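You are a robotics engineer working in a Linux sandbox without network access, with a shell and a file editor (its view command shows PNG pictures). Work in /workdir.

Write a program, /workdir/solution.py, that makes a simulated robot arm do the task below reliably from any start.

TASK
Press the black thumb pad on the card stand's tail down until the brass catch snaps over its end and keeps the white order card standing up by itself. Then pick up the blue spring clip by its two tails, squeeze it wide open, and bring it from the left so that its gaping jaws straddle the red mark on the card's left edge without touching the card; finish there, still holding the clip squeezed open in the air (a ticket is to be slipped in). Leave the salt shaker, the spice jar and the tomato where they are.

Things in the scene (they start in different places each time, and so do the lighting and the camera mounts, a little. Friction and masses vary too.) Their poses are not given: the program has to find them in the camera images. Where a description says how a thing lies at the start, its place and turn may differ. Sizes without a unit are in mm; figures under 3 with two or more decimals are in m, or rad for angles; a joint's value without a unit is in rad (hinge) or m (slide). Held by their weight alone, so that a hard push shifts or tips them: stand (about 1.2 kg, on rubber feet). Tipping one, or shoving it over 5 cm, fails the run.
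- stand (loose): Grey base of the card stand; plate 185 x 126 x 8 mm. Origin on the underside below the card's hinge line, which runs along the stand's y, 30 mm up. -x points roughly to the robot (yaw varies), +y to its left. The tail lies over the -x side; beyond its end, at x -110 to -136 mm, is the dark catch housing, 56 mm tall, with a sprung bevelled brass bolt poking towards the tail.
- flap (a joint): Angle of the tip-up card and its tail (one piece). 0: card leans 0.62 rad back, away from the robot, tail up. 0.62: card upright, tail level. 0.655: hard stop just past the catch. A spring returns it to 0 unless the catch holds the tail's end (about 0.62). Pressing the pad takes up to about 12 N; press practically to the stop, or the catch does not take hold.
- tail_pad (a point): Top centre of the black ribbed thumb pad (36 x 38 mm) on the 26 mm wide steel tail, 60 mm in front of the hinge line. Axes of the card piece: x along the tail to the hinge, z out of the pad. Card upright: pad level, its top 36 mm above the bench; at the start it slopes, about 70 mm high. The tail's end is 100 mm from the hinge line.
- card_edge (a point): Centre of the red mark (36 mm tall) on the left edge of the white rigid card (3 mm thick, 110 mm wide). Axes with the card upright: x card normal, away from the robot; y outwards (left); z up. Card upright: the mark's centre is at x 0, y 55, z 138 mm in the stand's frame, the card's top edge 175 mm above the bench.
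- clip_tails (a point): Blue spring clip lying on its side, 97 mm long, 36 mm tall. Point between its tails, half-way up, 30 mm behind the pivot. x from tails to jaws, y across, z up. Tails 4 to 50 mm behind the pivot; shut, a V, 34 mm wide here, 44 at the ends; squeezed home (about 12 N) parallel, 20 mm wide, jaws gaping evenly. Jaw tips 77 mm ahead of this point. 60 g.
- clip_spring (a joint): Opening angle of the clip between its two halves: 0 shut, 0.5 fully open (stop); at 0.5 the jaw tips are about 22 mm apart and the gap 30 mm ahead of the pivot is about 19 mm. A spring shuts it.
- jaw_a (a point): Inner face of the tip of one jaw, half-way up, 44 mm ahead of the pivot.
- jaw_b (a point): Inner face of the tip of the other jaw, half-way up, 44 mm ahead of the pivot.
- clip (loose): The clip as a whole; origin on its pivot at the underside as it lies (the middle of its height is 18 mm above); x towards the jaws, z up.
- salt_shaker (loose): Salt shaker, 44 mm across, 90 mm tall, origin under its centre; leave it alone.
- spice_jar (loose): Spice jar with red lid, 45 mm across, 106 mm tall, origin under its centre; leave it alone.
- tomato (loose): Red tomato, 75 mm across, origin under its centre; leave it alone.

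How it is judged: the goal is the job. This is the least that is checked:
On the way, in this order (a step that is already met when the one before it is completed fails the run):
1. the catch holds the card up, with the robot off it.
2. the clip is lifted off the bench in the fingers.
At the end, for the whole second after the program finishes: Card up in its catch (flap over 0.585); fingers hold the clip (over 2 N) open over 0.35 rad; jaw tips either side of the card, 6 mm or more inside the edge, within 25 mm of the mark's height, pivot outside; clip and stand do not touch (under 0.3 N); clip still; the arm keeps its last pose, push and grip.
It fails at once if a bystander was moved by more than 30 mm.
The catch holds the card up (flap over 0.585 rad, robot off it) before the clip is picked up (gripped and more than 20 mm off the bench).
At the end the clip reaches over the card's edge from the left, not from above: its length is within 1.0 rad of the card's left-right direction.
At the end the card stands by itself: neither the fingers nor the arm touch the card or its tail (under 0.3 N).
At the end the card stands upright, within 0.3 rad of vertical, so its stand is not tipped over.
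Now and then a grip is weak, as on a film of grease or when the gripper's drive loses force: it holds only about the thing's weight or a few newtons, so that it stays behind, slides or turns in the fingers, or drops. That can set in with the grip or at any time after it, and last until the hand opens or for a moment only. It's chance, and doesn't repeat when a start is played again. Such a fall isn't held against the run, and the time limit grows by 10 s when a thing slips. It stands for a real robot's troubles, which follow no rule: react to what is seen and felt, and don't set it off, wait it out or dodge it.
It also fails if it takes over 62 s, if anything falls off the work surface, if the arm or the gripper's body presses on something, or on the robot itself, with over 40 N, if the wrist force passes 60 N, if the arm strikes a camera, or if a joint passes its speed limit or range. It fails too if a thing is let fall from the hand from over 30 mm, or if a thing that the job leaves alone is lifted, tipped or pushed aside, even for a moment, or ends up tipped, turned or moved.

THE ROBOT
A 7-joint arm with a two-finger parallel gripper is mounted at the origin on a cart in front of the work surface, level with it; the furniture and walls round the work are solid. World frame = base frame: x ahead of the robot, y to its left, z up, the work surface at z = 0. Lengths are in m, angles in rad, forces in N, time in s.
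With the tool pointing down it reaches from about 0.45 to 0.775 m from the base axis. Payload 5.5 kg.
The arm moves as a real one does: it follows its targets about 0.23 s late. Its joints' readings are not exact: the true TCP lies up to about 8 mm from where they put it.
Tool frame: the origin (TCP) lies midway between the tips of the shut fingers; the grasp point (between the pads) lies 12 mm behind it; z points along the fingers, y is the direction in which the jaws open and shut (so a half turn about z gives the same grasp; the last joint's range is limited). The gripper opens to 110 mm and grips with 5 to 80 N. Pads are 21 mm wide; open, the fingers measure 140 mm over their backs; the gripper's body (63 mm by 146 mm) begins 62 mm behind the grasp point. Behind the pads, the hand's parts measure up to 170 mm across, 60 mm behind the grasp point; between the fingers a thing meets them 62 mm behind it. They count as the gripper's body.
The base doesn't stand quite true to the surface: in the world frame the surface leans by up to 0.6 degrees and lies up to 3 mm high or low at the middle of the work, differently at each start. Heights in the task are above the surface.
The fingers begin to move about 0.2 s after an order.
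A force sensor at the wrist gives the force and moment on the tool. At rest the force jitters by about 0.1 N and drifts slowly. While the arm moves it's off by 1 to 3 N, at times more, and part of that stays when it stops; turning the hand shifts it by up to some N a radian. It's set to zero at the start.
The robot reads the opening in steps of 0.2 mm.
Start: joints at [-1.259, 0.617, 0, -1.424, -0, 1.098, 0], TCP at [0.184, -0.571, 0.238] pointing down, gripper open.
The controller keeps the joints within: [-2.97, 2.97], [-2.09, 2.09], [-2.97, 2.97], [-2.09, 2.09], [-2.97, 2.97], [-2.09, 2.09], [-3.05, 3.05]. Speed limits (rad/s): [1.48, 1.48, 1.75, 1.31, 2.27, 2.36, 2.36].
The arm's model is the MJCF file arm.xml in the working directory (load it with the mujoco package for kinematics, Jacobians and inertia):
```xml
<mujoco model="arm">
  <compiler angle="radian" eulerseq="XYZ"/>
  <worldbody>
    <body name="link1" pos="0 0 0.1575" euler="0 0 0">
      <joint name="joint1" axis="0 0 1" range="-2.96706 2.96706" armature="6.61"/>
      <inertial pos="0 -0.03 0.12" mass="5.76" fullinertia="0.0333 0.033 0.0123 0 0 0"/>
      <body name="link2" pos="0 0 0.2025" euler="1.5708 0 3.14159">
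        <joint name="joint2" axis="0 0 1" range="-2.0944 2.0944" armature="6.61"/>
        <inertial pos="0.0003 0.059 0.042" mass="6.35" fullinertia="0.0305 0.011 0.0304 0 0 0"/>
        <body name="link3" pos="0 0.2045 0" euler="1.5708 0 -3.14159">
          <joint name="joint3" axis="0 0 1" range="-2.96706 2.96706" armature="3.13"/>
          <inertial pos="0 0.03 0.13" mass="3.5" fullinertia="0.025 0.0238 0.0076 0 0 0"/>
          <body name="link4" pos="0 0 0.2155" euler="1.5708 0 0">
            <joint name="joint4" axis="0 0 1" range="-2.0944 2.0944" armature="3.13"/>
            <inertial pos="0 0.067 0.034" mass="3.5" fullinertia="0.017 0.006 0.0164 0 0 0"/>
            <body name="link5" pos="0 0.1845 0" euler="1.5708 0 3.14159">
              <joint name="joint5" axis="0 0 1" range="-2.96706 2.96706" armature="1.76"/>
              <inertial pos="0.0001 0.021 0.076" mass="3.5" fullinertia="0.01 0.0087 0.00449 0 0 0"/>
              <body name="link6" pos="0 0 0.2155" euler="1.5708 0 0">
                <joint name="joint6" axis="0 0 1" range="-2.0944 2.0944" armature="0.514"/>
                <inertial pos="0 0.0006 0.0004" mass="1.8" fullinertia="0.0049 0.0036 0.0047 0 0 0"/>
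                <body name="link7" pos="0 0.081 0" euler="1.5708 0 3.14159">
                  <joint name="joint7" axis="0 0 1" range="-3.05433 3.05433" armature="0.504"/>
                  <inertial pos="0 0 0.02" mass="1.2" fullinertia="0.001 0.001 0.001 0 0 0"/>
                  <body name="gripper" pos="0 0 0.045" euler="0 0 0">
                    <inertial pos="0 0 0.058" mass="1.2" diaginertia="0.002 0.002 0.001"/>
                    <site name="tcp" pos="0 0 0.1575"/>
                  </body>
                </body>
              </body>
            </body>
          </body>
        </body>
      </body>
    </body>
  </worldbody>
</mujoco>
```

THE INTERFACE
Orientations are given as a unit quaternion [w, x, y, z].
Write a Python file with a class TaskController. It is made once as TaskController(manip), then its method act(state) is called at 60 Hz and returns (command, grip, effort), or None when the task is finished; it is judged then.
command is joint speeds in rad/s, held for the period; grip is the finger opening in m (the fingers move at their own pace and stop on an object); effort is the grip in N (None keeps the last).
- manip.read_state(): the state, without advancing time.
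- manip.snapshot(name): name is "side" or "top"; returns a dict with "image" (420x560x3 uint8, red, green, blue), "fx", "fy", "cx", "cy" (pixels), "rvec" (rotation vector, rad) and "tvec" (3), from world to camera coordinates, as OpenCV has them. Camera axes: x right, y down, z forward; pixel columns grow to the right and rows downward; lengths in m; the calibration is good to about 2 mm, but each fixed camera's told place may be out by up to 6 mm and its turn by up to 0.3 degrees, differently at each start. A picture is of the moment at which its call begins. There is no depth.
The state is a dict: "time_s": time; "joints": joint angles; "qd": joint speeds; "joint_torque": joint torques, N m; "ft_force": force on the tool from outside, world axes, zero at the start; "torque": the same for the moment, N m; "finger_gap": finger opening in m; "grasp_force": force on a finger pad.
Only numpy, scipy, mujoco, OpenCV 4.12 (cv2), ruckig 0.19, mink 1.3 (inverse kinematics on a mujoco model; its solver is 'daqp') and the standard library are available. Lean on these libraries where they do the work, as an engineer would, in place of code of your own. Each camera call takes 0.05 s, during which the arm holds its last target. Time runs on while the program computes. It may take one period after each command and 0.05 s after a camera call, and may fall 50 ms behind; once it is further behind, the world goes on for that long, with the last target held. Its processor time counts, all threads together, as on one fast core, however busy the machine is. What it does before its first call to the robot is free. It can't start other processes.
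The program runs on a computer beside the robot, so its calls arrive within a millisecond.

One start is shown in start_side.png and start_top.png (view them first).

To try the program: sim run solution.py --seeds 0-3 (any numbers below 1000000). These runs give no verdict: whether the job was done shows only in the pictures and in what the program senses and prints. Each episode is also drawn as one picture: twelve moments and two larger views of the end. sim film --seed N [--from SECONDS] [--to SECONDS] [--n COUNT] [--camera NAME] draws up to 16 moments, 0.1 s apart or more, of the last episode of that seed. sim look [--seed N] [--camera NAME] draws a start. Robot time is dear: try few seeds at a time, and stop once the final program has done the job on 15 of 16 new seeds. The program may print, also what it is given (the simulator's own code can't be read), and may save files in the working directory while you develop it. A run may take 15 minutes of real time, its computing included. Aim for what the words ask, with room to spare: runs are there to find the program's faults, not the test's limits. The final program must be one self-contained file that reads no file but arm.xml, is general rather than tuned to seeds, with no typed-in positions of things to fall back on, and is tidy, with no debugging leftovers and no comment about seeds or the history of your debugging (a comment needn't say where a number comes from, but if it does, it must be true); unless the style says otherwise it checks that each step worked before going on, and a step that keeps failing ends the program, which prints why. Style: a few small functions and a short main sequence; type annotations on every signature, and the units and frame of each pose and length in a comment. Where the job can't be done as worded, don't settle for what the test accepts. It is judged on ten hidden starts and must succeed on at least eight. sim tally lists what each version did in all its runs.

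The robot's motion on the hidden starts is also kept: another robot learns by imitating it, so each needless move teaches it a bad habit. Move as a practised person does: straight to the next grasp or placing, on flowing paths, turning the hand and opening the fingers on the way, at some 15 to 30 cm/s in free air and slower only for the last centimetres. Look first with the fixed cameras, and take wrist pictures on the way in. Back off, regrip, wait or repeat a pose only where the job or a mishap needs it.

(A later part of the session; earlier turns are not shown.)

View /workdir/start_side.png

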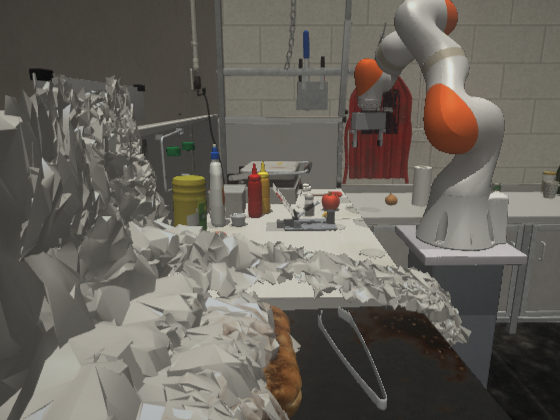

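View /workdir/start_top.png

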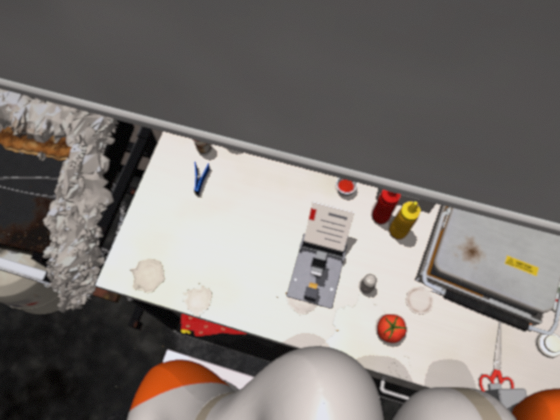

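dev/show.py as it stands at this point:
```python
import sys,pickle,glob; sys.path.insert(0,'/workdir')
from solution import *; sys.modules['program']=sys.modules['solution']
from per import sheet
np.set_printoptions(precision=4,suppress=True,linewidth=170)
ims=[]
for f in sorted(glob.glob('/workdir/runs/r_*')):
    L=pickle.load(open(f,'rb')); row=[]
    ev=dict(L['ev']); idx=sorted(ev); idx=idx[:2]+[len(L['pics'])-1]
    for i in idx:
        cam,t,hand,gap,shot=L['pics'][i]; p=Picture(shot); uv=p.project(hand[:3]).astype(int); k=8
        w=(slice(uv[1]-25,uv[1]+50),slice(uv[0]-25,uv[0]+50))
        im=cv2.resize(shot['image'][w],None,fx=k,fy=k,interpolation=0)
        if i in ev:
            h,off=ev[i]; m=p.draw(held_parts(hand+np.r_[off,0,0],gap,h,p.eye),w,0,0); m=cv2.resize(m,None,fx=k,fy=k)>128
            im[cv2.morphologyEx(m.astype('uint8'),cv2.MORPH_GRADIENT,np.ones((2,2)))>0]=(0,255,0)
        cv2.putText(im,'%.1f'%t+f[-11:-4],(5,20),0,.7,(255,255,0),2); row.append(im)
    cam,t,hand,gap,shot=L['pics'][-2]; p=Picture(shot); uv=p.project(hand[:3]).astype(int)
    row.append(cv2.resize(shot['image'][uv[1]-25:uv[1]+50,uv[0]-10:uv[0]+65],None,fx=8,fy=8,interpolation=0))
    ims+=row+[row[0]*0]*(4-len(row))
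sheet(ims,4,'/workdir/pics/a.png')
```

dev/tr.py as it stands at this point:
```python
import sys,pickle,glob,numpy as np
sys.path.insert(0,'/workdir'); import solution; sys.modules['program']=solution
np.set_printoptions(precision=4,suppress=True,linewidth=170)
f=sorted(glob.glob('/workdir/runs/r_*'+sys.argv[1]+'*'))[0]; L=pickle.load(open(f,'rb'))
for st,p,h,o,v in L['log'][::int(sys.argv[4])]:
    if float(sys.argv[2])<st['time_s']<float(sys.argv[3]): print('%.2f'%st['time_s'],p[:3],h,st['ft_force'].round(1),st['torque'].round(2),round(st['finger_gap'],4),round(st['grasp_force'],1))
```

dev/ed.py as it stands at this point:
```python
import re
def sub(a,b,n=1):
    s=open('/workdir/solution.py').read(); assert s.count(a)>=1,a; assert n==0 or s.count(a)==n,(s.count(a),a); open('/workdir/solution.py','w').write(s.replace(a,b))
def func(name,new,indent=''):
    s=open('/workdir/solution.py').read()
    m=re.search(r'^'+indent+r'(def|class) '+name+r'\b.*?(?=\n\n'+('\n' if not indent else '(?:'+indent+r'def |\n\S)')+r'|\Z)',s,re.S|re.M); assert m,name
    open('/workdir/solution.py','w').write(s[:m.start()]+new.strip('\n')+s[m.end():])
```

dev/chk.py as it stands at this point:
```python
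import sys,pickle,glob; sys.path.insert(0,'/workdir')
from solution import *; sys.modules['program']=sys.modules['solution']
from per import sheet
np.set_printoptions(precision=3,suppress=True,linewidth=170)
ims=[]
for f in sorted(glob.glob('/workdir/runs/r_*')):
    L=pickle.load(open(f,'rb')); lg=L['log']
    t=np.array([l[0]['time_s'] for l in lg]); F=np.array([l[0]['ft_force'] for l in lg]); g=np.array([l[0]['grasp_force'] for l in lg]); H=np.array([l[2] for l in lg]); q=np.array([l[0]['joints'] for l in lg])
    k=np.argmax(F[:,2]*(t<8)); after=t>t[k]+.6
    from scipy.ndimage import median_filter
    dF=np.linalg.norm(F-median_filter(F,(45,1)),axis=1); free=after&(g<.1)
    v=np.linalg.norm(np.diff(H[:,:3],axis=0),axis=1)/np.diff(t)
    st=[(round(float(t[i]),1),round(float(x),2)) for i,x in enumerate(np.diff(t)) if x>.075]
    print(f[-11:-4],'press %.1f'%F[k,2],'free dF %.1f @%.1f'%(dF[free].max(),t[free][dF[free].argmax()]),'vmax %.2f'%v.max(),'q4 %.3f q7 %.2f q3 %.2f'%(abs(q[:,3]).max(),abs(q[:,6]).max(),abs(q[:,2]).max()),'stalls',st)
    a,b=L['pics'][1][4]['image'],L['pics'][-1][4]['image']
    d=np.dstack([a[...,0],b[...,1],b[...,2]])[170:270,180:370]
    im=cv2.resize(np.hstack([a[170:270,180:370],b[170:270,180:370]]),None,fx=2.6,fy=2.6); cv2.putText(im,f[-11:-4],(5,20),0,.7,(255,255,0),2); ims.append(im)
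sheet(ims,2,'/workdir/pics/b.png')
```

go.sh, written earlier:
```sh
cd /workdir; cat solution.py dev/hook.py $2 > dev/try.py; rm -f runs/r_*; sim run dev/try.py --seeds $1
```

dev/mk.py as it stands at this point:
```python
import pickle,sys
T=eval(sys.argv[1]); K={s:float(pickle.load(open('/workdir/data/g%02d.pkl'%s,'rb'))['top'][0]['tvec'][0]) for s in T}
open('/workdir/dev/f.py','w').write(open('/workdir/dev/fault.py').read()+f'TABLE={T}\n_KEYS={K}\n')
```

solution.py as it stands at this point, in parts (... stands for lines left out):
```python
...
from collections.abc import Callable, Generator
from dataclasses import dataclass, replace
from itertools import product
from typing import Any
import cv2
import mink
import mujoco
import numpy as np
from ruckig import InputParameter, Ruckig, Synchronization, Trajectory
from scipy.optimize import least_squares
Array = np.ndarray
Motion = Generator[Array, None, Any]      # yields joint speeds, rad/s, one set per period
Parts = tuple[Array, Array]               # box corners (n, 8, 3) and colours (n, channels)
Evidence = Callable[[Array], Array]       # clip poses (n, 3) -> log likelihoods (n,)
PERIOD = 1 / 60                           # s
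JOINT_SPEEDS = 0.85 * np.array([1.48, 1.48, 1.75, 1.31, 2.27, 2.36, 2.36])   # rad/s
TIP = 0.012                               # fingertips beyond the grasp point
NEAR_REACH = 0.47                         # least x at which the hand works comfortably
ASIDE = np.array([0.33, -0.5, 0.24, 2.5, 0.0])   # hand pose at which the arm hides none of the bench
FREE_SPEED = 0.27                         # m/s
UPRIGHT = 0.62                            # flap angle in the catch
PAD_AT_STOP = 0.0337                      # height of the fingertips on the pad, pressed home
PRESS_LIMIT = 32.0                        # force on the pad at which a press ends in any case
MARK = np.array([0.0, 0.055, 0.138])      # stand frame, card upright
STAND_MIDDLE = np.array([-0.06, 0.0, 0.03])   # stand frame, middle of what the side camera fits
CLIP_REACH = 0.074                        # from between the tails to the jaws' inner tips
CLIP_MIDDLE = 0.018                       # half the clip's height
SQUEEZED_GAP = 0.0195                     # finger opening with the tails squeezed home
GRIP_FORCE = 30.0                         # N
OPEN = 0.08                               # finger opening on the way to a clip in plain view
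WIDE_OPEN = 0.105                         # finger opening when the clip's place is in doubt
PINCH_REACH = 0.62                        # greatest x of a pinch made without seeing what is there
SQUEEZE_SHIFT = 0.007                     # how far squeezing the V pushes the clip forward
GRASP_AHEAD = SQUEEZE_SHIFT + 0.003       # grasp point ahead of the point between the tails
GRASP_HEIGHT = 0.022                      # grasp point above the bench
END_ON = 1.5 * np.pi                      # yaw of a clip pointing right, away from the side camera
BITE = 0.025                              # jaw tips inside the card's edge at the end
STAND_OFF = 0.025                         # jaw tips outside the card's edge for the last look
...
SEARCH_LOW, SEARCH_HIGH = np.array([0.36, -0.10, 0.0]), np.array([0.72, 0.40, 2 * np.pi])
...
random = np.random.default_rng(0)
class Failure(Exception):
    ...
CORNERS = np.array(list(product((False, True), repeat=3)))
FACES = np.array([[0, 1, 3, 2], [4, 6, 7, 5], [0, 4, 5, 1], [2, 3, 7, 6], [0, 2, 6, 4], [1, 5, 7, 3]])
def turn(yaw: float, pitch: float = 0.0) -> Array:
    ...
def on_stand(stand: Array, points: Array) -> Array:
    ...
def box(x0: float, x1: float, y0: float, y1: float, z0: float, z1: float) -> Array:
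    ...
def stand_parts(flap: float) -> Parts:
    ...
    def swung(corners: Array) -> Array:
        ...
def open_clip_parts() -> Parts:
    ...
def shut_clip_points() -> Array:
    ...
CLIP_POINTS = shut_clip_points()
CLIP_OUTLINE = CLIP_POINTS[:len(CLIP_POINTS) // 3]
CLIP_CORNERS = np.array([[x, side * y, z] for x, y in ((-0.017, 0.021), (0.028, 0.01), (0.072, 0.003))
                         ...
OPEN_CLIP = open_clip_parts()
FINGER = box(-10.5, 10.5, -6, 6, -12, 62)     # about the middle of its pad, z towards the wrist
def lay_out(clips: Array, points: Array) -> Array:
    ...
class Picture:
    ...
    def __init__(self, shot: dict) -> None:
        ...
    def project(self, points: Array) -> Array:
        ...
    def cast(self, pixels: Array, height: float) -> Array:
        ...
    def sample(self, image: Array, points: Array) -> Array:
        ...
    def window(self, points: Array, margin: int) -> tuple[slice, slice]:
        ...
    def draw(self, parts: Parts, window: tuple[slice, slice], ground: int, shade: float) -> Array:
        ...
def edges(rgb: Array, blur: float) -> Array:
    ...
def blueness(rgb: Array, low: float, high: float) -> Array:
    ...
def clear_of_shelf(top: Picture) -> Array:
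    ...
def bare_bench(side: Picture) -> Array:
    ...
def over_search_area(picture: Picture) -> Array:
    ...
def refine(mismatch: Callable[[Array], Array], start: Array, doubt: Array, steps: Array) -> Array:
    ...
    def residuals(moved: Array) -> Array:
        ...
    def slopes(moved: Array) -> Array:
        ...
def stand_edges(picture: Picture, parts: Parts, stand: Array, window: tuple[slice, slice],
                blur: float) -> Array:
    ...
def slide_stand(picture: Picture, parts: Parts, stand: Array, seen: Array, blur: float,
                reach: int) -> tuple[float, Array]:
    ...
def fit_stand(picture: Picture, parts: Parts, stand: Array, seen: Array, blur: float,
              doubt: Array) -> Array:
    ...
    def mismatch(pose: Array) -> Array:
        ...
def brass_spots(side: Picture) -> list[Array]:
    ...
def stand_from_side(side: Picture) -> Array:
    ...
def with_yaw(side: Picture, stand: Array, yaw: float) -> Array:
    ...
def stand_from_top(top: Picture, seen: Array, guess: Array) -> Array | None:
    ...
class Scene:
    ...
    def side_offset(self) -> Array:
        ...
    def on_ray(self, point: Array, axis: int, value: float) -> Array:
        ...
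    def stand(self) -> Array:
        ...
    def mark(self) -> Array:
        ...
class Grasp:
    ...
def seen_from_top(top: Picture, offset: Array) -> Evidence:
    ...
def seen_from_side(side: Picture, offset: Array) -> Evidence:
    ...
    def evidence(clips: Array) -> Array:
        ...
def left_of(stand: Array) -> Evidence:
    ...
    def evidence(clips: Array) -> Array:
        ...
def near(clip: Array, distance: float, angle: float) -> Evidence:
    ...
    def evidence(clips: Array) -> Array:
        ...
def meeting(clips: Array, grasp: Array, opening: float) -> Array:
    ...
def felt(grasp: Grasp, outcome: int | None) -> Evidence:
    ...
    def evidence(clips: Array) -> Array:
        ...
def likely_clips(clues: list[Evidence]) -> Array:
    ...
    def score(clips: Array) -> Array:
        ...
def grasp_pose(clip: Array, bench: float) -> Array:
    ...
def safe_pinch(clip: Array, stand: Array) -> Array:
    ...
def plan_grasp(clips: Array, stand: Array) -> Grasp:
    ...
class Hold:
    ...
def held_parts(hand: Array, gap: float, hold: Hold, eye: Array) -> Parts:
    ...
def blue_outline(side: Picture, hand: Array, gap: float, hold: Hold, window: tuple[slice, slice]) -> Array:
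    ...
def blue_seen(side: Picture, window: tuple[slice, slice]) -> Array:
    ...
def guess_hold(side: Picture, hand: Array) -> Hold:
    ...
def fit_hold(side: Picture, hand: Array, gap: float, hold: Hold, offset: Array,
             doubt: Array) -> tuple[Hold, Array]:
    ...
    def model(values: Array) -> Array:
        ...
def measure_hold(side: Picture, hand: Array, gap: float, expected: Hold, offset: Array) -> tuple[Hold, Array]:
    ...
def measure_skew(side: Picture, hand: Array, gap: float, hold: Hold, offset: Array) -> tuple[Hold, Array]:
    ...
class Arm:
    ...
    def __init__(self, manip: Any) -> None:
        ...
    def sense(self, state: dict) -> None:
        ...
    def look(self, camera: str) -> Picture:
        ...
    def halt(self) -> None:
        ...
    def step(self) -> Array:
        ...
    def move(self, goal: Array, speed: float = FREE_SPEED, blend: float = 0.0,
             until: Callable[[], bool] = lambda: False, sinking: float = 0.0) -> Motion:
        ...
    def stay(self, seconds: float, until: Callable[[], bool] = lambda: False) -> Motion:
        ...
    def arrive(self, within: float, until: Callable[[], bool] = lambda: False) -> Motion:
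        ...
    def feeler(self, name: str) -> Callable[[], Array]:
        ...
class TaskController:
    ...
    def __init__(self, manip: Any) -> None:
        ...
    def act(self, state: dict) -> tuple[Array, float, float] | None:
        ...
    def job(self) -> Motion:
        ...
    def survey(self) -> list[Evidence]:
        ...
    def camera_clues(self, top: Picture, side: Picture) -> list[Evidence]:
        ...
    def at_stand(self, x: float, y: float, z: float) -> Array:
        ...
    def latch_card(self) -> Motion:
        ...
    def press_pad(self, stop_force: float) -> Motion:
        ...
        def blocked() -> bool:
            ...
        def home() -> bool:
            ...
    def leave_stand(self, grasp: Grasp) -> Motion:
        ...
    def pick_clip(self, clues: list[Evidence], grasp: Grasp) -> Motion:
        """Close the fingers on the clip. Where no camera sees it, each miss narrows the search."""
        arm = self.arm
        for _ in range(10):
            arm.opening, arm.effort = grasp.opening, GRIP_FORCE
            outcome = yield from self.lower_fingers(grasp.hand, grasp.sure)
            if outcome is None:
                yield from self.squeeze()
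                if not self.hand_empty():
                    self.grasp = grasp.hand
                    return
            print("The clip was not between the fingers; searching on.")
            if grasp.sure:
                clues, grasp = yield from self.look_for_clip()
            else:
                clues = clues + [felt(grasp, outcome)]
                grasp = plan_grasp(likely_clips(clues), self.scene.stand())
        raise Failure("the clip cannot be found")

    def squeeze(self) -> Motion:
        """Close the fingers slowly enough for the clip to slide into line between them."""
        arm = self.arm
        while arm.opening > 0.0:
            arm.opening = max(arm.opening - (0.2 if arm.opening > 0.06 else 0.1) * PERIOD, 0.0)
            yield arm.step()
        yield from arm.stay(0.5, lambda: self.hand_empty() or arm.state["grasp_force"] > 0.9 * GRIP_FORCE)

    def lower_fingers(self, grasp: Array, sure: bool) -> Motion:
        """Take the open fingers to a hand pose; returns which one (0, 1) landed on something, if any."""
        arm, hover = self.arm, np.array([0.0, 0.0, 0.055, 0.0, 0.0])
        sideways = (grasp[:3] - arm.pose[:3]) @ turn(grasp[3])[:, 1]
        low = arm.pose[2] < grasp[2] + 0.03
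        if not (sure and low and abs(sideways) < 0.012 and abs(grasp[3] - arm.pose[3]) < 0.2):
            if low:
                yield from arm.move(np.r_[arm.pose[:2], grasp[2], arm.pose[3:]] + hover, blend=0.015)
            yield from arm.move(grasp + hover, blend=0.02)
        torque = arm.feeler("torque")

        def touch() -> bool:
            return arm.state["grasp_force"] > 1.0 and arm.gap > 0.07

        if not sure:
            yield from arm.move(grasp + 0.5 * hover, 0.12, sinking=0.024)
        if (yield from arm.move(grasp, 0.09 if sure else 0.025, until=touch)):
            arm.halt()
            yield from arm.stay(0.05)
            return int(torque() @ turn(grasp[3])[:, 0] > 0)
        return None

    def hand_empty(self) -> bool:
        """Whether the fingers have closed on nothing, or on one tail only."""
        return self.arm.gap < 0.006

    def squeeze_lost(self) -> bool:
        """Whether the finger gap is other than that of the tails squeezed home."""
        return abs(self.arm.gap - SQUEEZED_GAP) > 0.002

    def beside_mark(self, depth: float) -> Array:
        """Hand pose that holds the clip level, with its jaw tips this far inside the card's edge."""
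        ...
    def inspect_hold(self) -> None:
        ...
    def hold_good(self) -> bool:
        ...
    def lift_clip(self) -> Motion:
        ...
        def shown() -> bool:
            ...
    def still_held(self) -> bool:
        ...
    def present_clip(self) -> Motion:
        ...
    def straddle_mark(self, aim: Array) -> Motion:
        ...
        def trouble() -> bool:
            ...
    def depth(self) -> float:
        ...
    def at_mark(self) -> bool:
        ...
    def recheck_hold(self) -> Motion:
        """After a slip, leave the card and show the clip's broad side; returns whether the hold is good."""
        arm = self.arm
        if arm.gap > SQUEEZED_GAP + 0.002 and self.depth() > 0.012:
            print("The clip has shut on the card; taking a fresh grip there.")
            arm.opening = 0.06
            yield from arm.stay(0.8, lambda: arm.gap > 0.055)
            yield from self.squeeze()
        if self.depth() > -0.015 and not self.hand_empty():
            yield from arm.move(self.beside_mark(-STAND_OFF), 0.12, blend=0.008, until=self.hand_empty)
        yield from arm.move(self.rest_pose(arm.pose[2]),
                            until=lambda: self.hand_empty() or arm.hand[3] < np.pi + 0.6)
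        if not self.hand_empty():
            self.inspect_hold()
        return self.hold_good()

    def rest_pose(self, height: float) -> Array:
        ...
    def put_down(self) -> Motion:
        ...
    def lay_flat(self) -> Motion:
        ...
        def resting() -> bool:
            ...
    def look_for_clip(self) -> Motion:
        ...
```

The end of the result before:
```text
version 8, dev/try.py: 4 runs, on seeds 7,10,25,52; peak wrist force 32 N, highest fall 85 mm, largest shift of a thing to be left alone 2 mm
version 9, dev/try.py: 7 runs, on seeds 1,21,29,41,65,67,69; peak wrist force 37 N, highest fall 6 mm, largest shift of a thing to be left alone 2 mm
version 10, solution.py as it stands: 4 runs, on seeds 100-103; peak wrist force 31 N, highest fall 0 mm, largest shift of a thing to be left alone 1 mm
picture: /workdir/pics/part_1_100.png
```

```bash
cd /workdir && export OMP_NUM_THREADS=1 OPENBLAS_NUM_THREADS=1; sh dev/go.sh 100 && python dev/show.py
```

View /workdir/pics/a.png

```text
seed 100: ran (18.34 s, 0.51 s of it while the program computed)
  peaks (forces smoothed over 0.04 s; joint_speed as a share of its limit): {'wrist_N': 30.44, 'joint_speed': 0.68}
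  printed:
    0.05 survey  [ 0.5345 -0.0188  0.0012 -0.2242] [ 0.5245 -0.045   0.     -0.2242]
      plan [0.5587 0.2475 0.022  3.3925 0.0491] 0.08 True [0.002  0.0011 0.0181]
    10.04 inspect_hold  gap 22.4 a -0.2 h -3.7 p 0.006 s 0.000 m 0.99 off None stand [ 0.5287 -0.0439  0.0003 -0.2242]
    The clip is not properly held; gripping it again.
    14.54 inspect_hold  gap 19.5 a -2.6 h -3.6 p 0.020 s 0.001 m 0.99 off [ 5.0894  0.     -1.7512] stand [ 0.5282 -0.0364  0.0003 -0.2242]
        fit s -0.002 p 0.035 m 0.99 [ 3.9829  0.     -0.4075]
    15.46 still_held True gap 19.5 a -2.6 h -3.6 p 0.020 s -0.002 m 0.99 off [ 3.9829  0.     -0.4075] stand [ 0.5295 -0.0341  0.0003 -0.2242]
        fit s 0.002 p 0.033 m 0.98 [ 4.1476  0.     -0.1142]
    16.89 still_held True gap 19.5 a -2.6 h -3.6 p 0.020 s 0.002 m 0.99 off [ 4.1476  0.     -0.1142] stand [ 0.5293 -0.0336  0.0003 -0.2242]
    Done: the card is latched and the open clip straddles its mark.
    bench 0.0003
seed 100 drawn, picture: /workdir/pics/film_70_100.png
1 run
```

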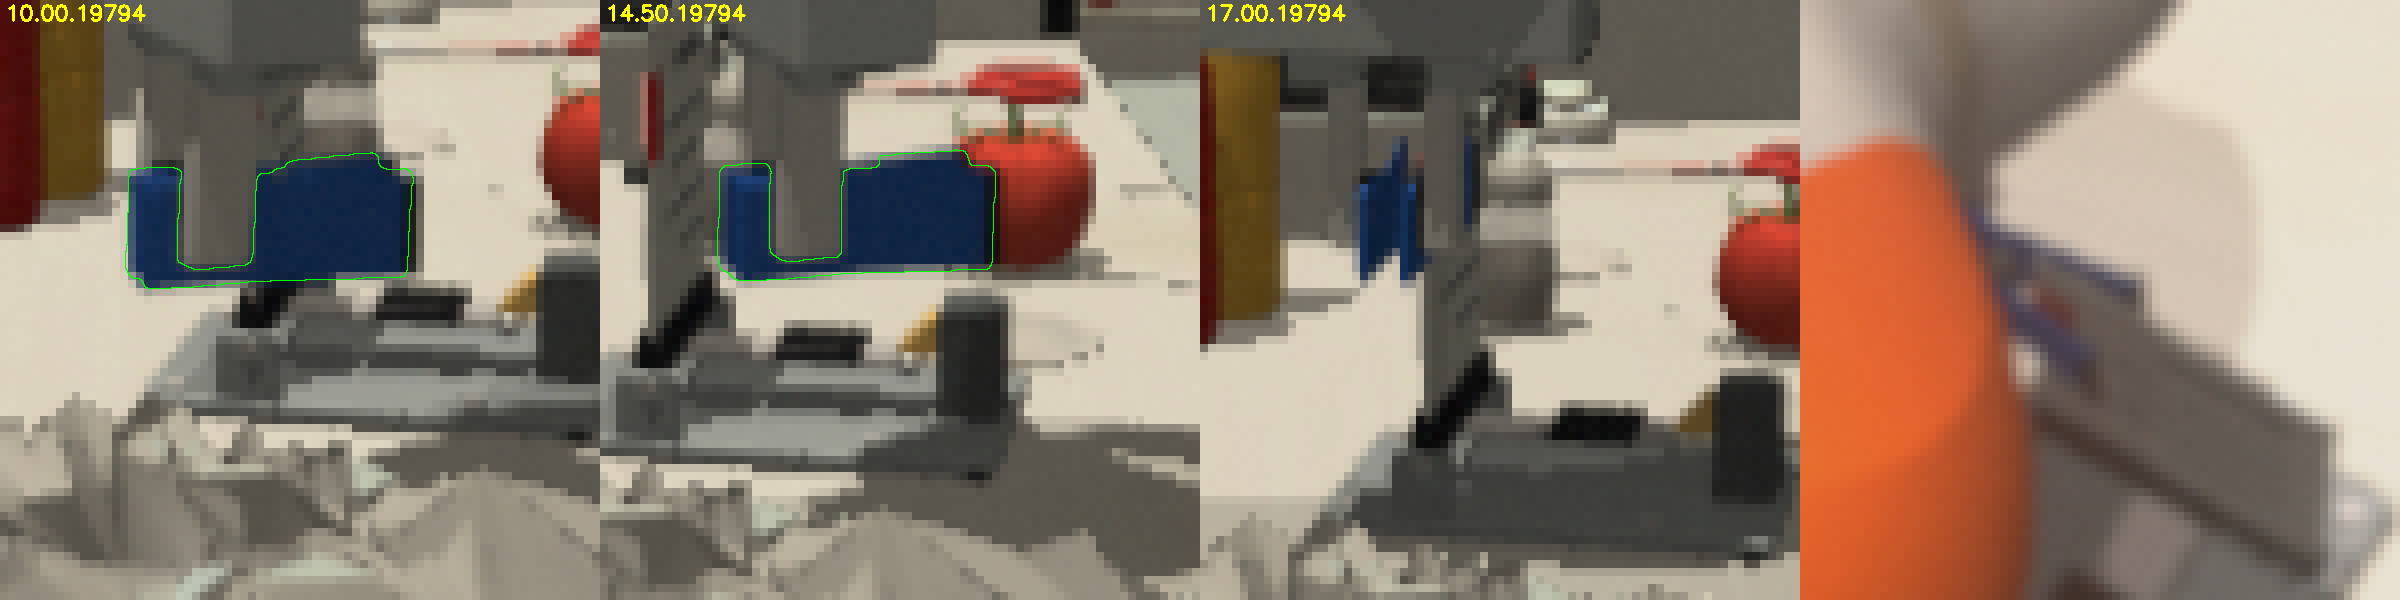

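```bash
cd /workdir && python dev/tr.py 0.19794 7.9 10.1 4; echo; python dev/tr.py 0.19794 11.9 13.8 4
```

```text
7.94 [0.5587 0.2475 0.0223] [0.5586 0.2475 0.026  3.3924 0.048 ] [1.1 1.3 0.1] [ 0.    0.1  -0.02] 0.08 0.0
8.01 [0.5587 0.2475 0.0223] [0.5586 0.2475 0.0244 3.3924 0.0484] [0.9 1.5 0. ] [-0.01  0.07 -0.  ] 0.08 0.0
8.07 [0.5587 0.2475 0.0223] [0.5587 0.2475 0.0234 3.3924 0.0487] [0.9 1.5 0. ] [-0.01  0.07  0.  ] 0.0752 0.0
8.14 [0.5587 0.2475 0.0223] [0.5587 0.2475 0.0229 3.3925 0.0489] [0.9 1.5 0.1] [ 0.02  0.09 -0.  ] 0.064 0.2
8.21 [0.5587 0.2475 0.0223] [0.5587 0.2475 0.0226 3.3925 0.049 ] [1.  1.5 0.2] [-0.01  0.08 -0.02] 0.0547 0.0
8.28 [0.5587 0.2475 0.0223] [0.5587 0.2475 0.0225 3.3925 0.0491] [1.1 1.5 0.3] [0.01 0.07 0.02] 0.0476 0.0
8.34 [0.5587 0.2475 0.0223] [0.5587 0.2476 0.0224 3.3925 0.0491] [1.1 1.6 0.3] [0.02 0.06 0.01] 0.0407 0.0
8.41 [0.5587 0.2475 0.0223] [0.5588 0.2476 0.0224 3.3925 0.0492] [1.2 2.2 2.4] [ 0.16  0.08 -0.01] 0.034 8.3
8.47 [0.5587 0.2475 0.0223] [0.5588 0.2476 0.0224 3.3925 0.0493] [1.1 2.2 2. ] [0.13 0.08 0.  ] 0.0276 11.4
8.54 [0.5587 0.2475 0.0223] [0.5588 0.2476 0.0224 3.3925 0.0494] [0.5 1.4 5.7] [-0.02  0.2  -0.01] 0.0224 25.5
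8.61 [0.5587 0.2475 0.0223] [0.5588 0.2476 0.0225 3.3925 0.0494] [0.5 1.7 4.7] [ 0.04  0.17 -0.01] 0.0224 25.5
8.68 [0.5587 0.2475 0.0223] [0.5588 0.2476 0.0225 3.3925 0.0494] [0.6 1.6 4.7] [0.04 0.16 0.  ] 0.0224 25.5
8.74 [0.5587 0.2475 0.0223] [0.5588 0.2476 0.0225 3.3925 0.0494] [0.5 1.6 4.7] [ 0.06  0.16 -0.02] 0.0224 25.5
8.81 [0.5587 0.2475 0.0223] [0.5588 0.2476 0.0225 3.3925 0.0494] [0.6 1.6 4.8] [ 0.02  0.15 -0.02] 0.0224 25.5
8.88 [0.5587 0.2475 0.0223] [0.5588 0.2476 0.0225 3.3925 0.0494] [0.5 1.6 4.7] [ 0.04  0.17 -0.01] 0.0224 25.5
8.94 [0.5587 0.2475 0.0223] [0.5588 0.2476 0.0225 3.3925 0.0494] [0.5 1.6 4.8] [ 0.01  0.16 -0.02] 0.0224 25.5
9.01 [0.5587 0.2475 0.0223] [0.5588 0.2476 0.0225 3.3925 0.0494] [0.5 1.7 4.8] [ 0.03  0.16 -0.01] 0.0224 25.5
9.07 [0.5587 0.2475 0.0227] [0.5588 0.2476 0.0225 3.3925 0.0494] [0.5 1.6 4.7] [ 0.03  0.17 -0.  ] 0.0224 25.5
9.14 [0.5587 0.2475 0.0251] [0.5588 0.2476 0.0225 3.3925 0.0494] [0.6 1.5 4.4] [ 0.04  0.14 -0.01] 0.0224 25.5
9.21 [0.5587 0.2475 0.0312] [0.5588 0.2476 0.0226 3.3925 0.0493] [ 1.3  1.5 -0.3] [0.03 0.06 0.01] 0.0224 25.5
9.28 [0.5587 0.2475 0.0414] [0.5587 0.2475 0.0235 3.3925 0.0489] [ 1.   1.4 -1.8] [-0.01  0.06 -0.01] 0.0224 25.4
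9.34 [0.5587 0.2475 0.0555] [0.5586 0.2475 0.0263 3.3925 0.0487] [ 1.1  1.3 -2.4] [ 0.02  0.07 -0.  ] 0.0224 25.4
9.41 [0.5587 0.2475 0.0725] [0.5586 0.2475 0.0319 3.3925 0.0485] [ 1.   1.6 -1.9] [-0.    0.06  0.01] 0.0224 25.4
9.47 [0.5587 0.2475 0.0904] [0.5586 0.2475 0.0407 3.3924 0.0484] [ 1.2  1.7 -1.8] [-0.01  0.06 -0.01] 0.0224 25.4
9.54 [0.5588 0.2475 0.1076] [0.5588 0.2476 0.0527 3.3925 0.0485] [ 1.1  1.2 -2.1] [-0.01  0.07  0.  ] 0.0224 25.4
9.61 [0.5592 0.2464 0.1221] [0.559  0.2476 0.0672 3.3925 0.0486] [ 1.   1.9 -1.2] [0.   0.06 0.  ] 0.0224 25.4
9.68 [0.5597 0.2422 0.1326] [0.5592 0.2476 0.0828 3.3926 0.0489] [ 0.9  1.2 -0.7] [-0.    0.06 -0.01] 0.0224 25.4
9.74 [0.5602 0.2344 0.1391] [0.5595 0.2473 0.0982 3.3954 0.0492] [0.5 2.7 0.5] [0.06 0.06 0.  ] 0.0224 25.4
9.81 [0.5606 0.2247 0.1419] [0.5598 0.2455 0.1119 3.4053 0.0495] [1.1 3.2 1. ] [0.1  0.07 0.  ] 0.0224 25.4
9.88 [0.5611 0.2147 0.1423] [0.5601 0.2415 0.123  3.4275 0.0496] [0.5 2.4 1.1] [ 0.08  0.06 -0.01] 0.0224 25.4
9.94 [0.5616 0.2047 0.1423] [0.5604 0.2353 0.1309 3.4658 0.0496] [0.7 3.  1.8] [ 0.07  0.05 -0.02] 0.0224 25.4
10.01 [0.562  0.1947 0.1423] [0.5608 0.2275 0.1359 3.522  0.0494] [1.  2.  0.9] [ 0.03  0.05 -0.01] 0.0224 25.4

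11.93 [0.47   0.2    0.0211] [ 0.4702  0.1999  0.0259  3.1441 -0.0027] [ 1.1  1.  -0.9] [ 0.01 -0.02 -0.  ] 0.0205 12.4
11.99 [0.47   0.2    0.0211] [ 0.4701  0.1999  0.0238  3.1429 -0.0018] [ 0.7  1.4 -1. ] [ 0.02 -0.03 -0.01] 0.0205 12.4
12.06 [0.47   0.2    0.0211] [ 0.4701  0.1999  0.0227  3.1423 -0.001 ] [-3.1  0.6 14.1] [-0.11  0.59 -0.02] 0.0198 13.0
12.12 [0.47   0.2    0.0211] [ 0.47    0.2     0.0221  3.142  -0.0007] [-4.2  0.5 17.8] [-0.11  0.79 -0.  ] 0.0198 13.0
12.19 [0.47   0.2    0.0211] [ 0.47    0.2001  0.0219  3.1419 -0.0005] [-5.4 -0.4 27.4] [-0.29  1.21 -0.01] 0.0198 13.0
12.26 [0.47   0.2    0.0211] [ 0.4701  0.2001  0.0217  3.1418 -0.0001] [ 1.7  1.6 14. ] [ 0.05 -0.12  0.  ] 0.0214 7.0
12.32 [0.47   0.2    0.0211] [0.4702 0.2001 0.0214 3.1417 0.0004] [0.5 1.  2.7] [0.01 0.01 0.02] 0.0397 1.6
12.39 [0.47   0.2    0.0211] [0.47   0.2    0.0212 3.1416 0.    ] [0.8 1.  0.3] [0.02 0.   0.  ] 0.065 0.0
12.46 [0.4699 0.2    0.0211] [ 0.47    0.2     0.0211  3.1416 -0.    ] [0.9 1.1 0.5] [-0.01  0.01 -0.  ] 0.0764 0.0
12.53 [0.4686 0.2    0.0217] [ 0.47    0.2     0.0211  3.1416 -0.    ] [1.  1.1 0.4] [0.02 0.01 0.02] 0.079 0.0
12.59 [0.4673 0.2    0.0222] [0.4699 0.2    0.0211 3.1416 0.    ] [1.  1.2 0.3] [ 0.   -0.02  0.  ] 0.0797 0.0
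12.66 [0.4672 0.2    0.0223] [0.4694 0.2    0.0213 3.1416 0.    ] [1.1 1.3 0.1] [ 0.   -0.01  0.01] 0.08 0.0
12.72 [0.4672 0.2    0.0223] [ 0.4687  0.2     0.0216  3.1416 -0.    ] [1.  1.2 0.2] [ 0.03 -0.   -0.01] 0.08 0.0
12.79 [0.4672 0.2    0.0223] [ 0.4681  0.2     0.0219  3.1416 -0.    ] [0.8 1.2 0.1] [0.   0.01 0.  ] 0.08 0.0
12.86 [0.4672 0.2    0.0223] [ 0.4677  0.2     0.0221  3.1416 -0.    ] [0.8 1.3 0.1] [ 0.02 -0.01  0.02] 0.08 0.0
12.93 [0.4672 0.2    0.0223] [ 0.4675  0.2     0.0222  3.1416 -0.    ] [0.7 1.3 0.2] [ 0.   -0.02  0.  ] 0.0752 0.0
12.99 [0.4672 0.2    0.0223] [ 0.4673  0.2     0.0222  3.1416 -0.    ] [0.9 1.3 0.2] [ 0.02  0.01 -0.  ] 0.064 0.0
13.06 [0.4672 0.2    0.0223] [ 0.4673  0.2     0.0223  3.1416 -0.    ] [0.8 1.4 0.2] [ 0.02 -0.    0.02] 0.0547 0.0
13.12 [0.4672 0.2    0.0223] [ 0.4672  0.2     0.0223  3.1416 -0.    ] [0.8 1.3 0.3] [ 0.01 -0.01  0.01] 0.0476 0.0
13.19 [0.4672 0.2    0.0223] [ 0.4672  0.2     0.0223  3.1416 -0.    ] [0.8 1.3 0.3] [0.   0.   0.01] 0.0407 0.0
13.26 [0.4672 0.2    0.0223] [0.4672 0.2    0.0223 3.1416 0.    ] [1.1 1.2 0.3] [ 0.02 -0.04  0.01] 0.034 5.5
13.32 [0.4672 0.2    0.0223] [0.4672 0.2    0.0223 3.1416 0.    ] [1.  1.2 0.3] [ 0.01 -0.02  0.01] 0.0274 7.6
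13.39 [0.4672 0.2    0.0223] [0.4672 0.2    0.0223 3.1416 0.    ] [0.8 1.1 0.5] [-0.  0. -0.] 0.0209 9.9
13.46 [0.4672 0.2    0.0227] [ 0.4672  0.2     0.0223  3.1416 -0.    ] [0.6 1.  1.2] [-0.01  0.04 -0.  ] 0.0195 30.0
13.53 [0.4672 0.2    0.0251] [ 0.4672  0.2     0.0223  3.1416 -0.    ] [0.7 1.1 0.8] [ 0.    0.04 -0.01] 0.0195 30.0
13.59 [0.4672 0.2    0.0312] [ 0.4671  0.2     0.0225  3.1416 -0.0001] [ 0.9  1.2 -0.9] [ 0.02 -0.01  0.01] 0.0195 30.0
13.66 [0.4672 0.2    0.0414] [ 0.4671  0.2     0.0235  3.1416 -0.0002] [ 0.8  1.5 -1.3] [ 0.01 -0.01 -0.01] 0.0195 30.0
13.72 [0.4672 0.2    0.0555] [ 0.467   0.2     0.0264  3.1416 -0.0004] [ 0.9  1.2 -1.6] [ 0.01 -0.02 -0.01] 0.0195 30.0
13.79 [0.4672 0.2    0.0725] [ 0.467   0.2     0.032   3.1416 -0.0005] [ 1.9  1.2 -2.3] [ 0.   -0.02 -0.01] 0.0195 30.0
```

```bash
cd /workdir && python - <<'E'
import sys; sys.path.insert(0,'/workdir/dev')
from ed import *
sub("""                yield from self.squeeze()
                if not self.hand_empty():
""","""                yield from self.squeeze()
                if grasp.sure and self.tails_apart():
                    print("The tails did not go home; squeezing them again.")
                    yield from self.squeeze_afresh()
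                if not self.hand_empty():
""")
sub("""    def lower_fingers(self""","""    def squeeze_afresh(self) -> Motion:
        \"\"\"Let the clip spring shut where it is, and squeeze it again.\"\"\"
        self.arm.opening = 0.06
        yield from self.arm.stay(0.8, lambda: self.arm.gap > 0.055)
        yield from self.squeeze()

    def lower_fingers(self""")
sub("""        if arm.gap > SQUEEZED_GAP + 0.002 and self.depth() > 0.012:
            print("The clip has shut on the card; taking a fresh grip there.")
            arm.opening = 0.06
            yield from arm.stay(0.8, lambda: arm.gap > 0.055)
            yield from self.squeeze()
""","""        if self.tails_apart() and self.depth() > 0.012:
            print("The clip has shut on the card; taking a fresh grip there.")
            yield from self.squeeze_afresh()
""")
sub("""    def squeeze_lost(self)""","""    def tails_apart(self) -> bool:
        \"\"\"Whether the fingers are wider apart than the tails squeezed home.\"\"\"
        return self.arm.gap > SQUEEZED_GAP + 0.002

    def squeeze_lost(self)""")
E
export OMP_NUM_THREADS=1 OPENBLAS_NUM_THREADS=1; sh dev/go.sh 100,67,102 && python dev/show.py && python dev/chk.py
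```

View /workdir/pics/a.png

```text
seed 100: ran (14.76 s, 0.44 s of it while the program computed)
  peaks (forces smoothed over 0.04 s; joint_speed as a share of its limit): {'wrist_N': 30.46, 'joint_speed': 0.71}
  printed:
    0.05 survey  [ 0.5345 -0.0188  0.0012 -0.2242] [ 0.5245 -0.045   0.     -0.2242]
      plan [0.5587 0.2475 0.022  3.3925 0.0491] 0.08 True [0.002  0.0011 0.0181]
    The tails did not go home; squeezing them again.
    10.97 inspect_hold  gap 20.5 a -0.7 h -3.6 p -0.007 s 0.001 m 0.99 off [ 5.7087  0.     -2.4398] stand [ 0.5275 -0.0375  0.0003 -0.2242]
        fit s -0.081 p -0.018 m 0.99 [ 4.0223  0.     -1.0056]
        fit s -0.027 p -0.002 m 0.97 [ 3.7273  0.     -1.2029]
    11.84 still_held True gap 20.5 a -0.7 h -3.6 p -0.007 s -0.081 m 0.99 off [ 4.0223  0.     -1.0056] stand [ 0.5294 -0.0351  0.0003 -0.2242]
        fit s -0.073 p -0.005 m 0.99 [ 3.819   0.     -0.5288]
        fit s 0.012 p 0.025 m 0.91 [ 4.8973  0.     -0.3658]
    13.31 still_held True gap 20.5 a -0.7 h -3.6 p -0.007 s -0.073 m 0.99 off [ 3.819   0.     -0.5288] stand [ 0.5296 -0.0343  0.0003 -0.2242]
    Done: the card is latched and the open clip straddles its mark.
    bench 0.0003
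seed 67: ran (21.84 s, 0.78 s of it while the program computed)
  peaks (forces smoothed over 0.04 s; joint_speed as a share of its limit): {'wrist_N': 27.32, 'joint_speed': 0.85}
  printed:
    0.05 survey  [ 0.5859 -0.1415 -0.0005  0.0055] None
      plan [0.6103 0.1482 0.022  3.4029 0.35  ] 0.105 False [0.0143 0.0421 0.5281]
    The clip was not between the fingers; searching on.
      plan [0.61   0.0931 0.0212 3.1837 0.35  ] 0.105 False [0.012  0.0199 0.4175]
    12.91 inspect_hold  gap 24.8 a -28.1 h -2.5 p -0.326 s 0.000 m 0.99 off None stand [ 0.5859 -0.1415 -0.0008  0.0055]
    The clip is not properly held; gripping it again.
    17.82 inspect_hold  gap 20.5 a -0.2 h -1.4 p 0.025 s 0.000 m 0.99 off [-5.4028  0.     -2.5165] stand [ 0.591  -0.1514 -0.0008  0.0055]
        fit s -0.093 p 0.017 m 0.98 [-7.0365  0.     -0.6436]
        fit s 0.104 p 0.041 m 0.91 [-6.0737  0.     -0.4647]
    18.93 still_held True gap 20.5 a -0.2 h -1.4 p 0.025 s -0.093 m 0.99 off [-7.0365  0.     -0.6436] stand [ 0.5928 -0.1449 -0.0008  0.0055]
        fit s -0.080 p 0.003 m 0.93 [-8.2705  0.     -0.043 ]
        fit s 0.018 p 0.024 m 0.88 [-8.0446  0.      0.3609]
    20.39 still_held True gap 20.5 a -0.2 h -1.4 p 0.025 s -0.080 m 0.99 off [-8.2705  0.     -0.043 ] stand [ 0.5941 -0.1428 -0.0008  0.0055]
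    Done: the card is latched and the open clip straddles its mark.
    bench -0.0008
seed 102: ran (15.02 s, 0.6 s of it while the program computed)
  peaks (forces smoothed over 0.04 s; joint_speed as a share of its limit): {'wrist_N': 31.45, 'joint_speed': 0.85}
  printed:
    0.05 survey  [ 0.5014 -0.0417  0.0022 -0.0954] [ 0.5061 -0.0328  0.     -0.0957]
      plan [0.6002 0.2551 0.022  3.0841 0.2928] 0.105 False [0.0457 0.0492 0.4637]
    11.05 inspect_hold  gap 19.5 a -11.0 h -1.2 p -0.267 s 0.001 m 0.98 off [2.4037 0.     6.6227] stand [ 0.5    -0.0326 -0.0014 -0.0954]
        fit s -0.003 p -0.246 m 0.98 [2.0145 0.     7.9582]
    12.13 still_held True gap 19.5 a -11.0 h -1.2 p -0.267 s -0.003 m 0.98 off [2.0145 0.     7.9582] stand [ 0.5006 -0.0306 -0.0014 -0.0954]
        fit s -0.005 p -0.263 m 0.96 [1.8626 0.     7.8894]
    13.57 still_held True gap 19.5 a -11.0 h -1.2 p -0.267 s -0.005 m 0.98 off [1.8626 0.     7.8894] stand [ 0.5008 -0.0307 -0.0014 -0.0954]
    Done: the card is latched and the open clip straddles its mark.
    bench -0.0014
seed 67 drawn, picture: /workdir/pics/film_73_67.png
seed 100 drawn, picture: /workdir/pics/film_73_100.png
seed 102 drawn, picture: /workdir/pics/film_73_102.png
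3 run
0.19794 press 33.2 free dF 1.7 @6.0 vmax 0.27 q4 1.971 q7 1.32 q3 0.00 stalls [(0.0, 0.56)]
0.20361 press 34.5 free dF 1.9 @6.8 vmax 0.28 q4 2.020 q7 1.80 q3 0.00 stalls [(0.0, 0.72)]
0.24082 press 28.2 free dF 2.2 @8.4 vmax 0.27 q4 1.823 q7 1.71 q3 0.00 stalls [(0.0, 0.68), (7.9, 0.23)]
```

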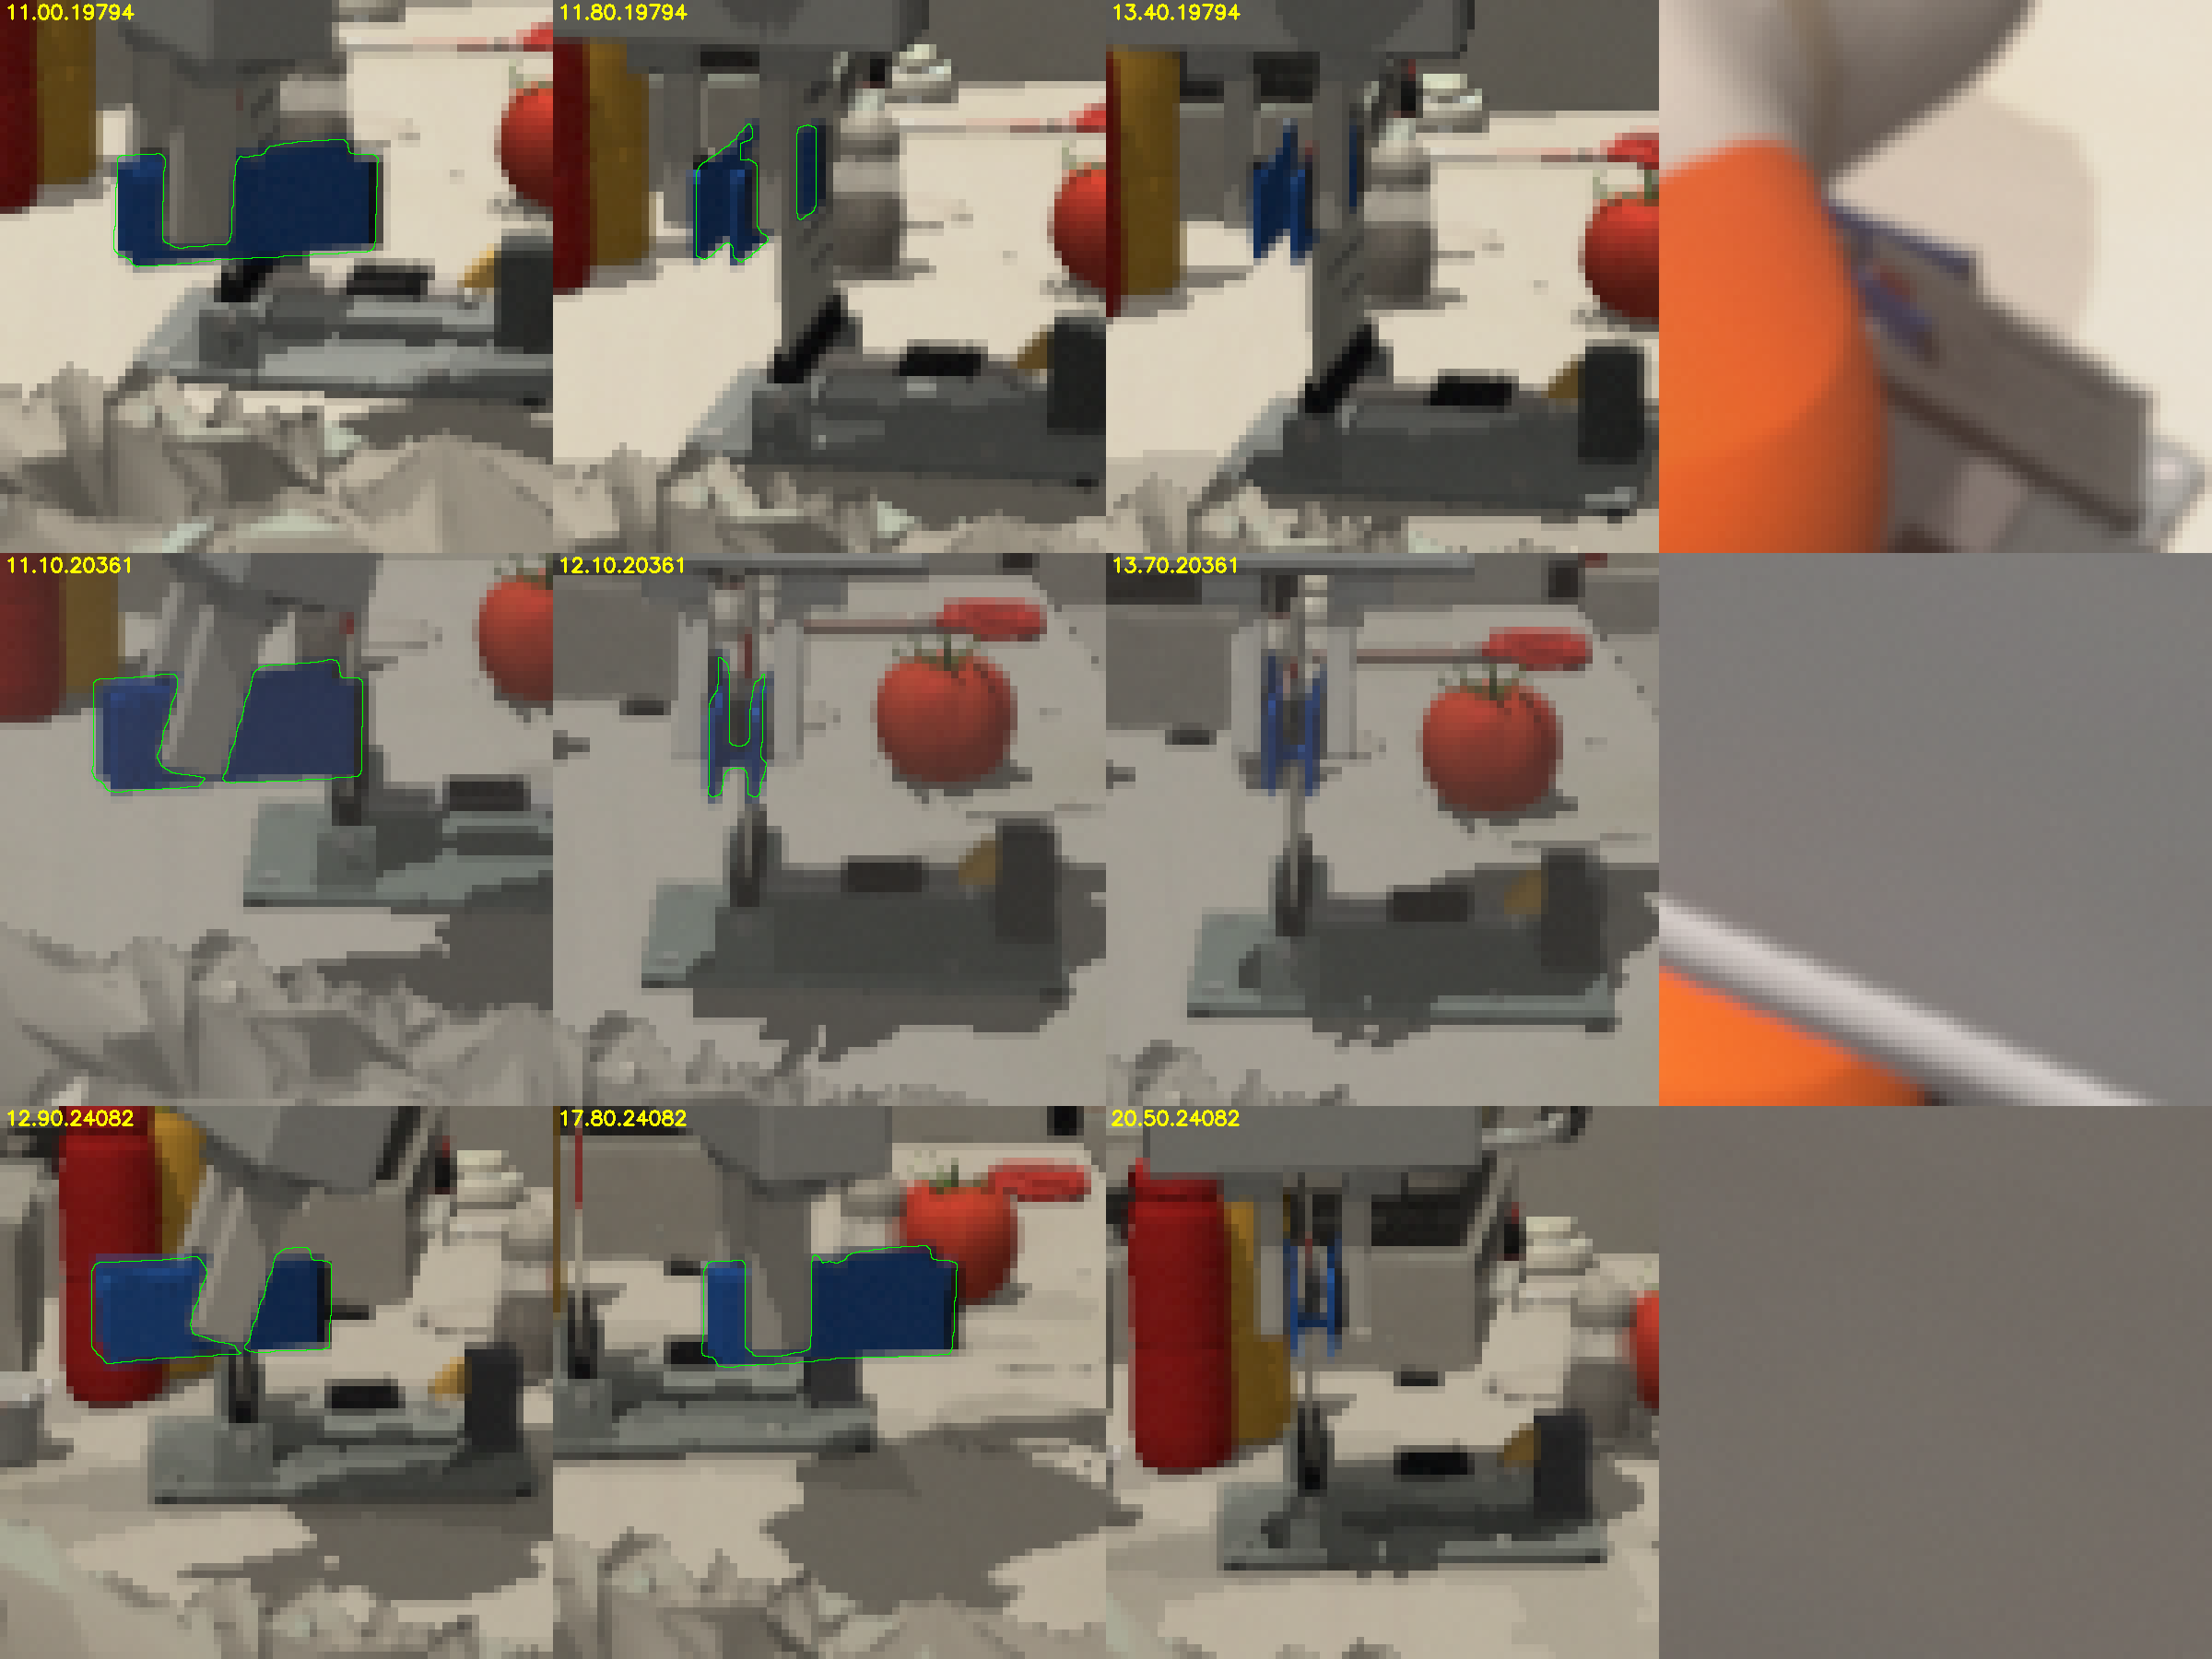

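```bash
cd /workdir && export OMP_NUM_THREADS=1 OPENBLAS_NUM_THREADS=1; md5sum solution.py; sim run solution.py --seeds 104-111; sim tally | tail -1
```

```text
cf9b97a0b86d434ce9a58de46ab51bb9  solution.py
seed 104: ran (13.92 s, 0.63 s of it while the program computed)
  peaks (forces smoothed over 0.04 s; joint_speed as a share of its limit): {'wrist_N': 26.65, 'joint_speed': 0.75}
  printed:
    Done: the card is latched and the open clip straddles its mark.
seed 105: ran (13.63 s, 0.65 s of it while the program computed)
  peaks (forces smoothed over 0.04 s; joint_speed as a share of its limit): {'wrist_N': 31.04, 'joint_speed': 0.72}
  printed:
    Done: the card is latched and the open clip straddles its mark.
seed 106: ran (14.22 s, 0.6 s of it while the program computed)
  peaks (forces smoothed over 0.04 s; joint_speed as a share of its limit): {'wrist_N': 27.94, 'joint_speed': 0.85}
  printed:
    Done: the card is latched and the open clip straddles its mark.
seed 107: ran (14.2 s, 0.78 s of it while the program computed)
  peaks (forces smoothed over 0.04 s; joint_speed as a share of its limit): {'wrist_N': 29.16, 'joint_speed': 0.85}
  printed:
    Done: the card is latched and the open clip straddles its mark.
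seed 108: ran (13.17 s, 0.42 s of it while the program computed)
  peaks (forces smoothed over 0.04 s; joint_speed as a share of its limit): {'wrist_N': 28.67, 'joint_speed': 0.58}
  printed:
    Done: the card is latched and the open clip straddles its mark.
seed 109: ran (13.47 s, 0.64 s of it while the program computed)
  peaks (forces smoothed over 0.04 s; joint_speed as a share of its limit): {'wrist_N': 26.8, 'joint_speed': 0.85}
  printed:
    Done: the card is latched and the open clip straddles its mark.
seed 110: ran (15.72 s, 0.5 s of it while the program computed)
  peaks (forces smoothed over 0.04 s; joint_speed as a share of its limit): {'wrist_N': 26.89, 'joint_speed': 0.54}
  printed:
    The tails did not go home; squeezing them again.
    Done: the card is latched and the open clip straddles its mark.
seed 111: ran (12.82 s, 0.44 s of it while the program computed)
  peaks (forces smoothed over 0.04 s; joint_speed as a share of its limit): {'wrist_N': 30.41, 'joint_speed': 0.74}
  printed:
    Done: the card is latched and the open clip straddles its mark.
seed 104 drawn, picture: /workdir/pics/film_81_104.png
seed 105 drawn, picture: /workdir/pics/film_81_105.png
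seed 106 drawn, picture: /workdir/pics/film_81_106.png
seed 107 drawn, picture: /workdir/pics/film_81_107.png
seed 108 drawn, picture: /workdir/pics/film_81_108.png
seed 109 drawn, picture: /workdir/pics/film_81_109.png
seed 110 drawn, picture: /workdir/pics/film_81_110.png
seed 111 drawn, picture: /workdir/pics/film_81_111.png
8 run
version 13, solution.py as it stands: 8 runs, on seeds 104-111; peak wrist force 31 N, highest fall 0 mm, largest shift of a thing to be left alone 3 mm
```

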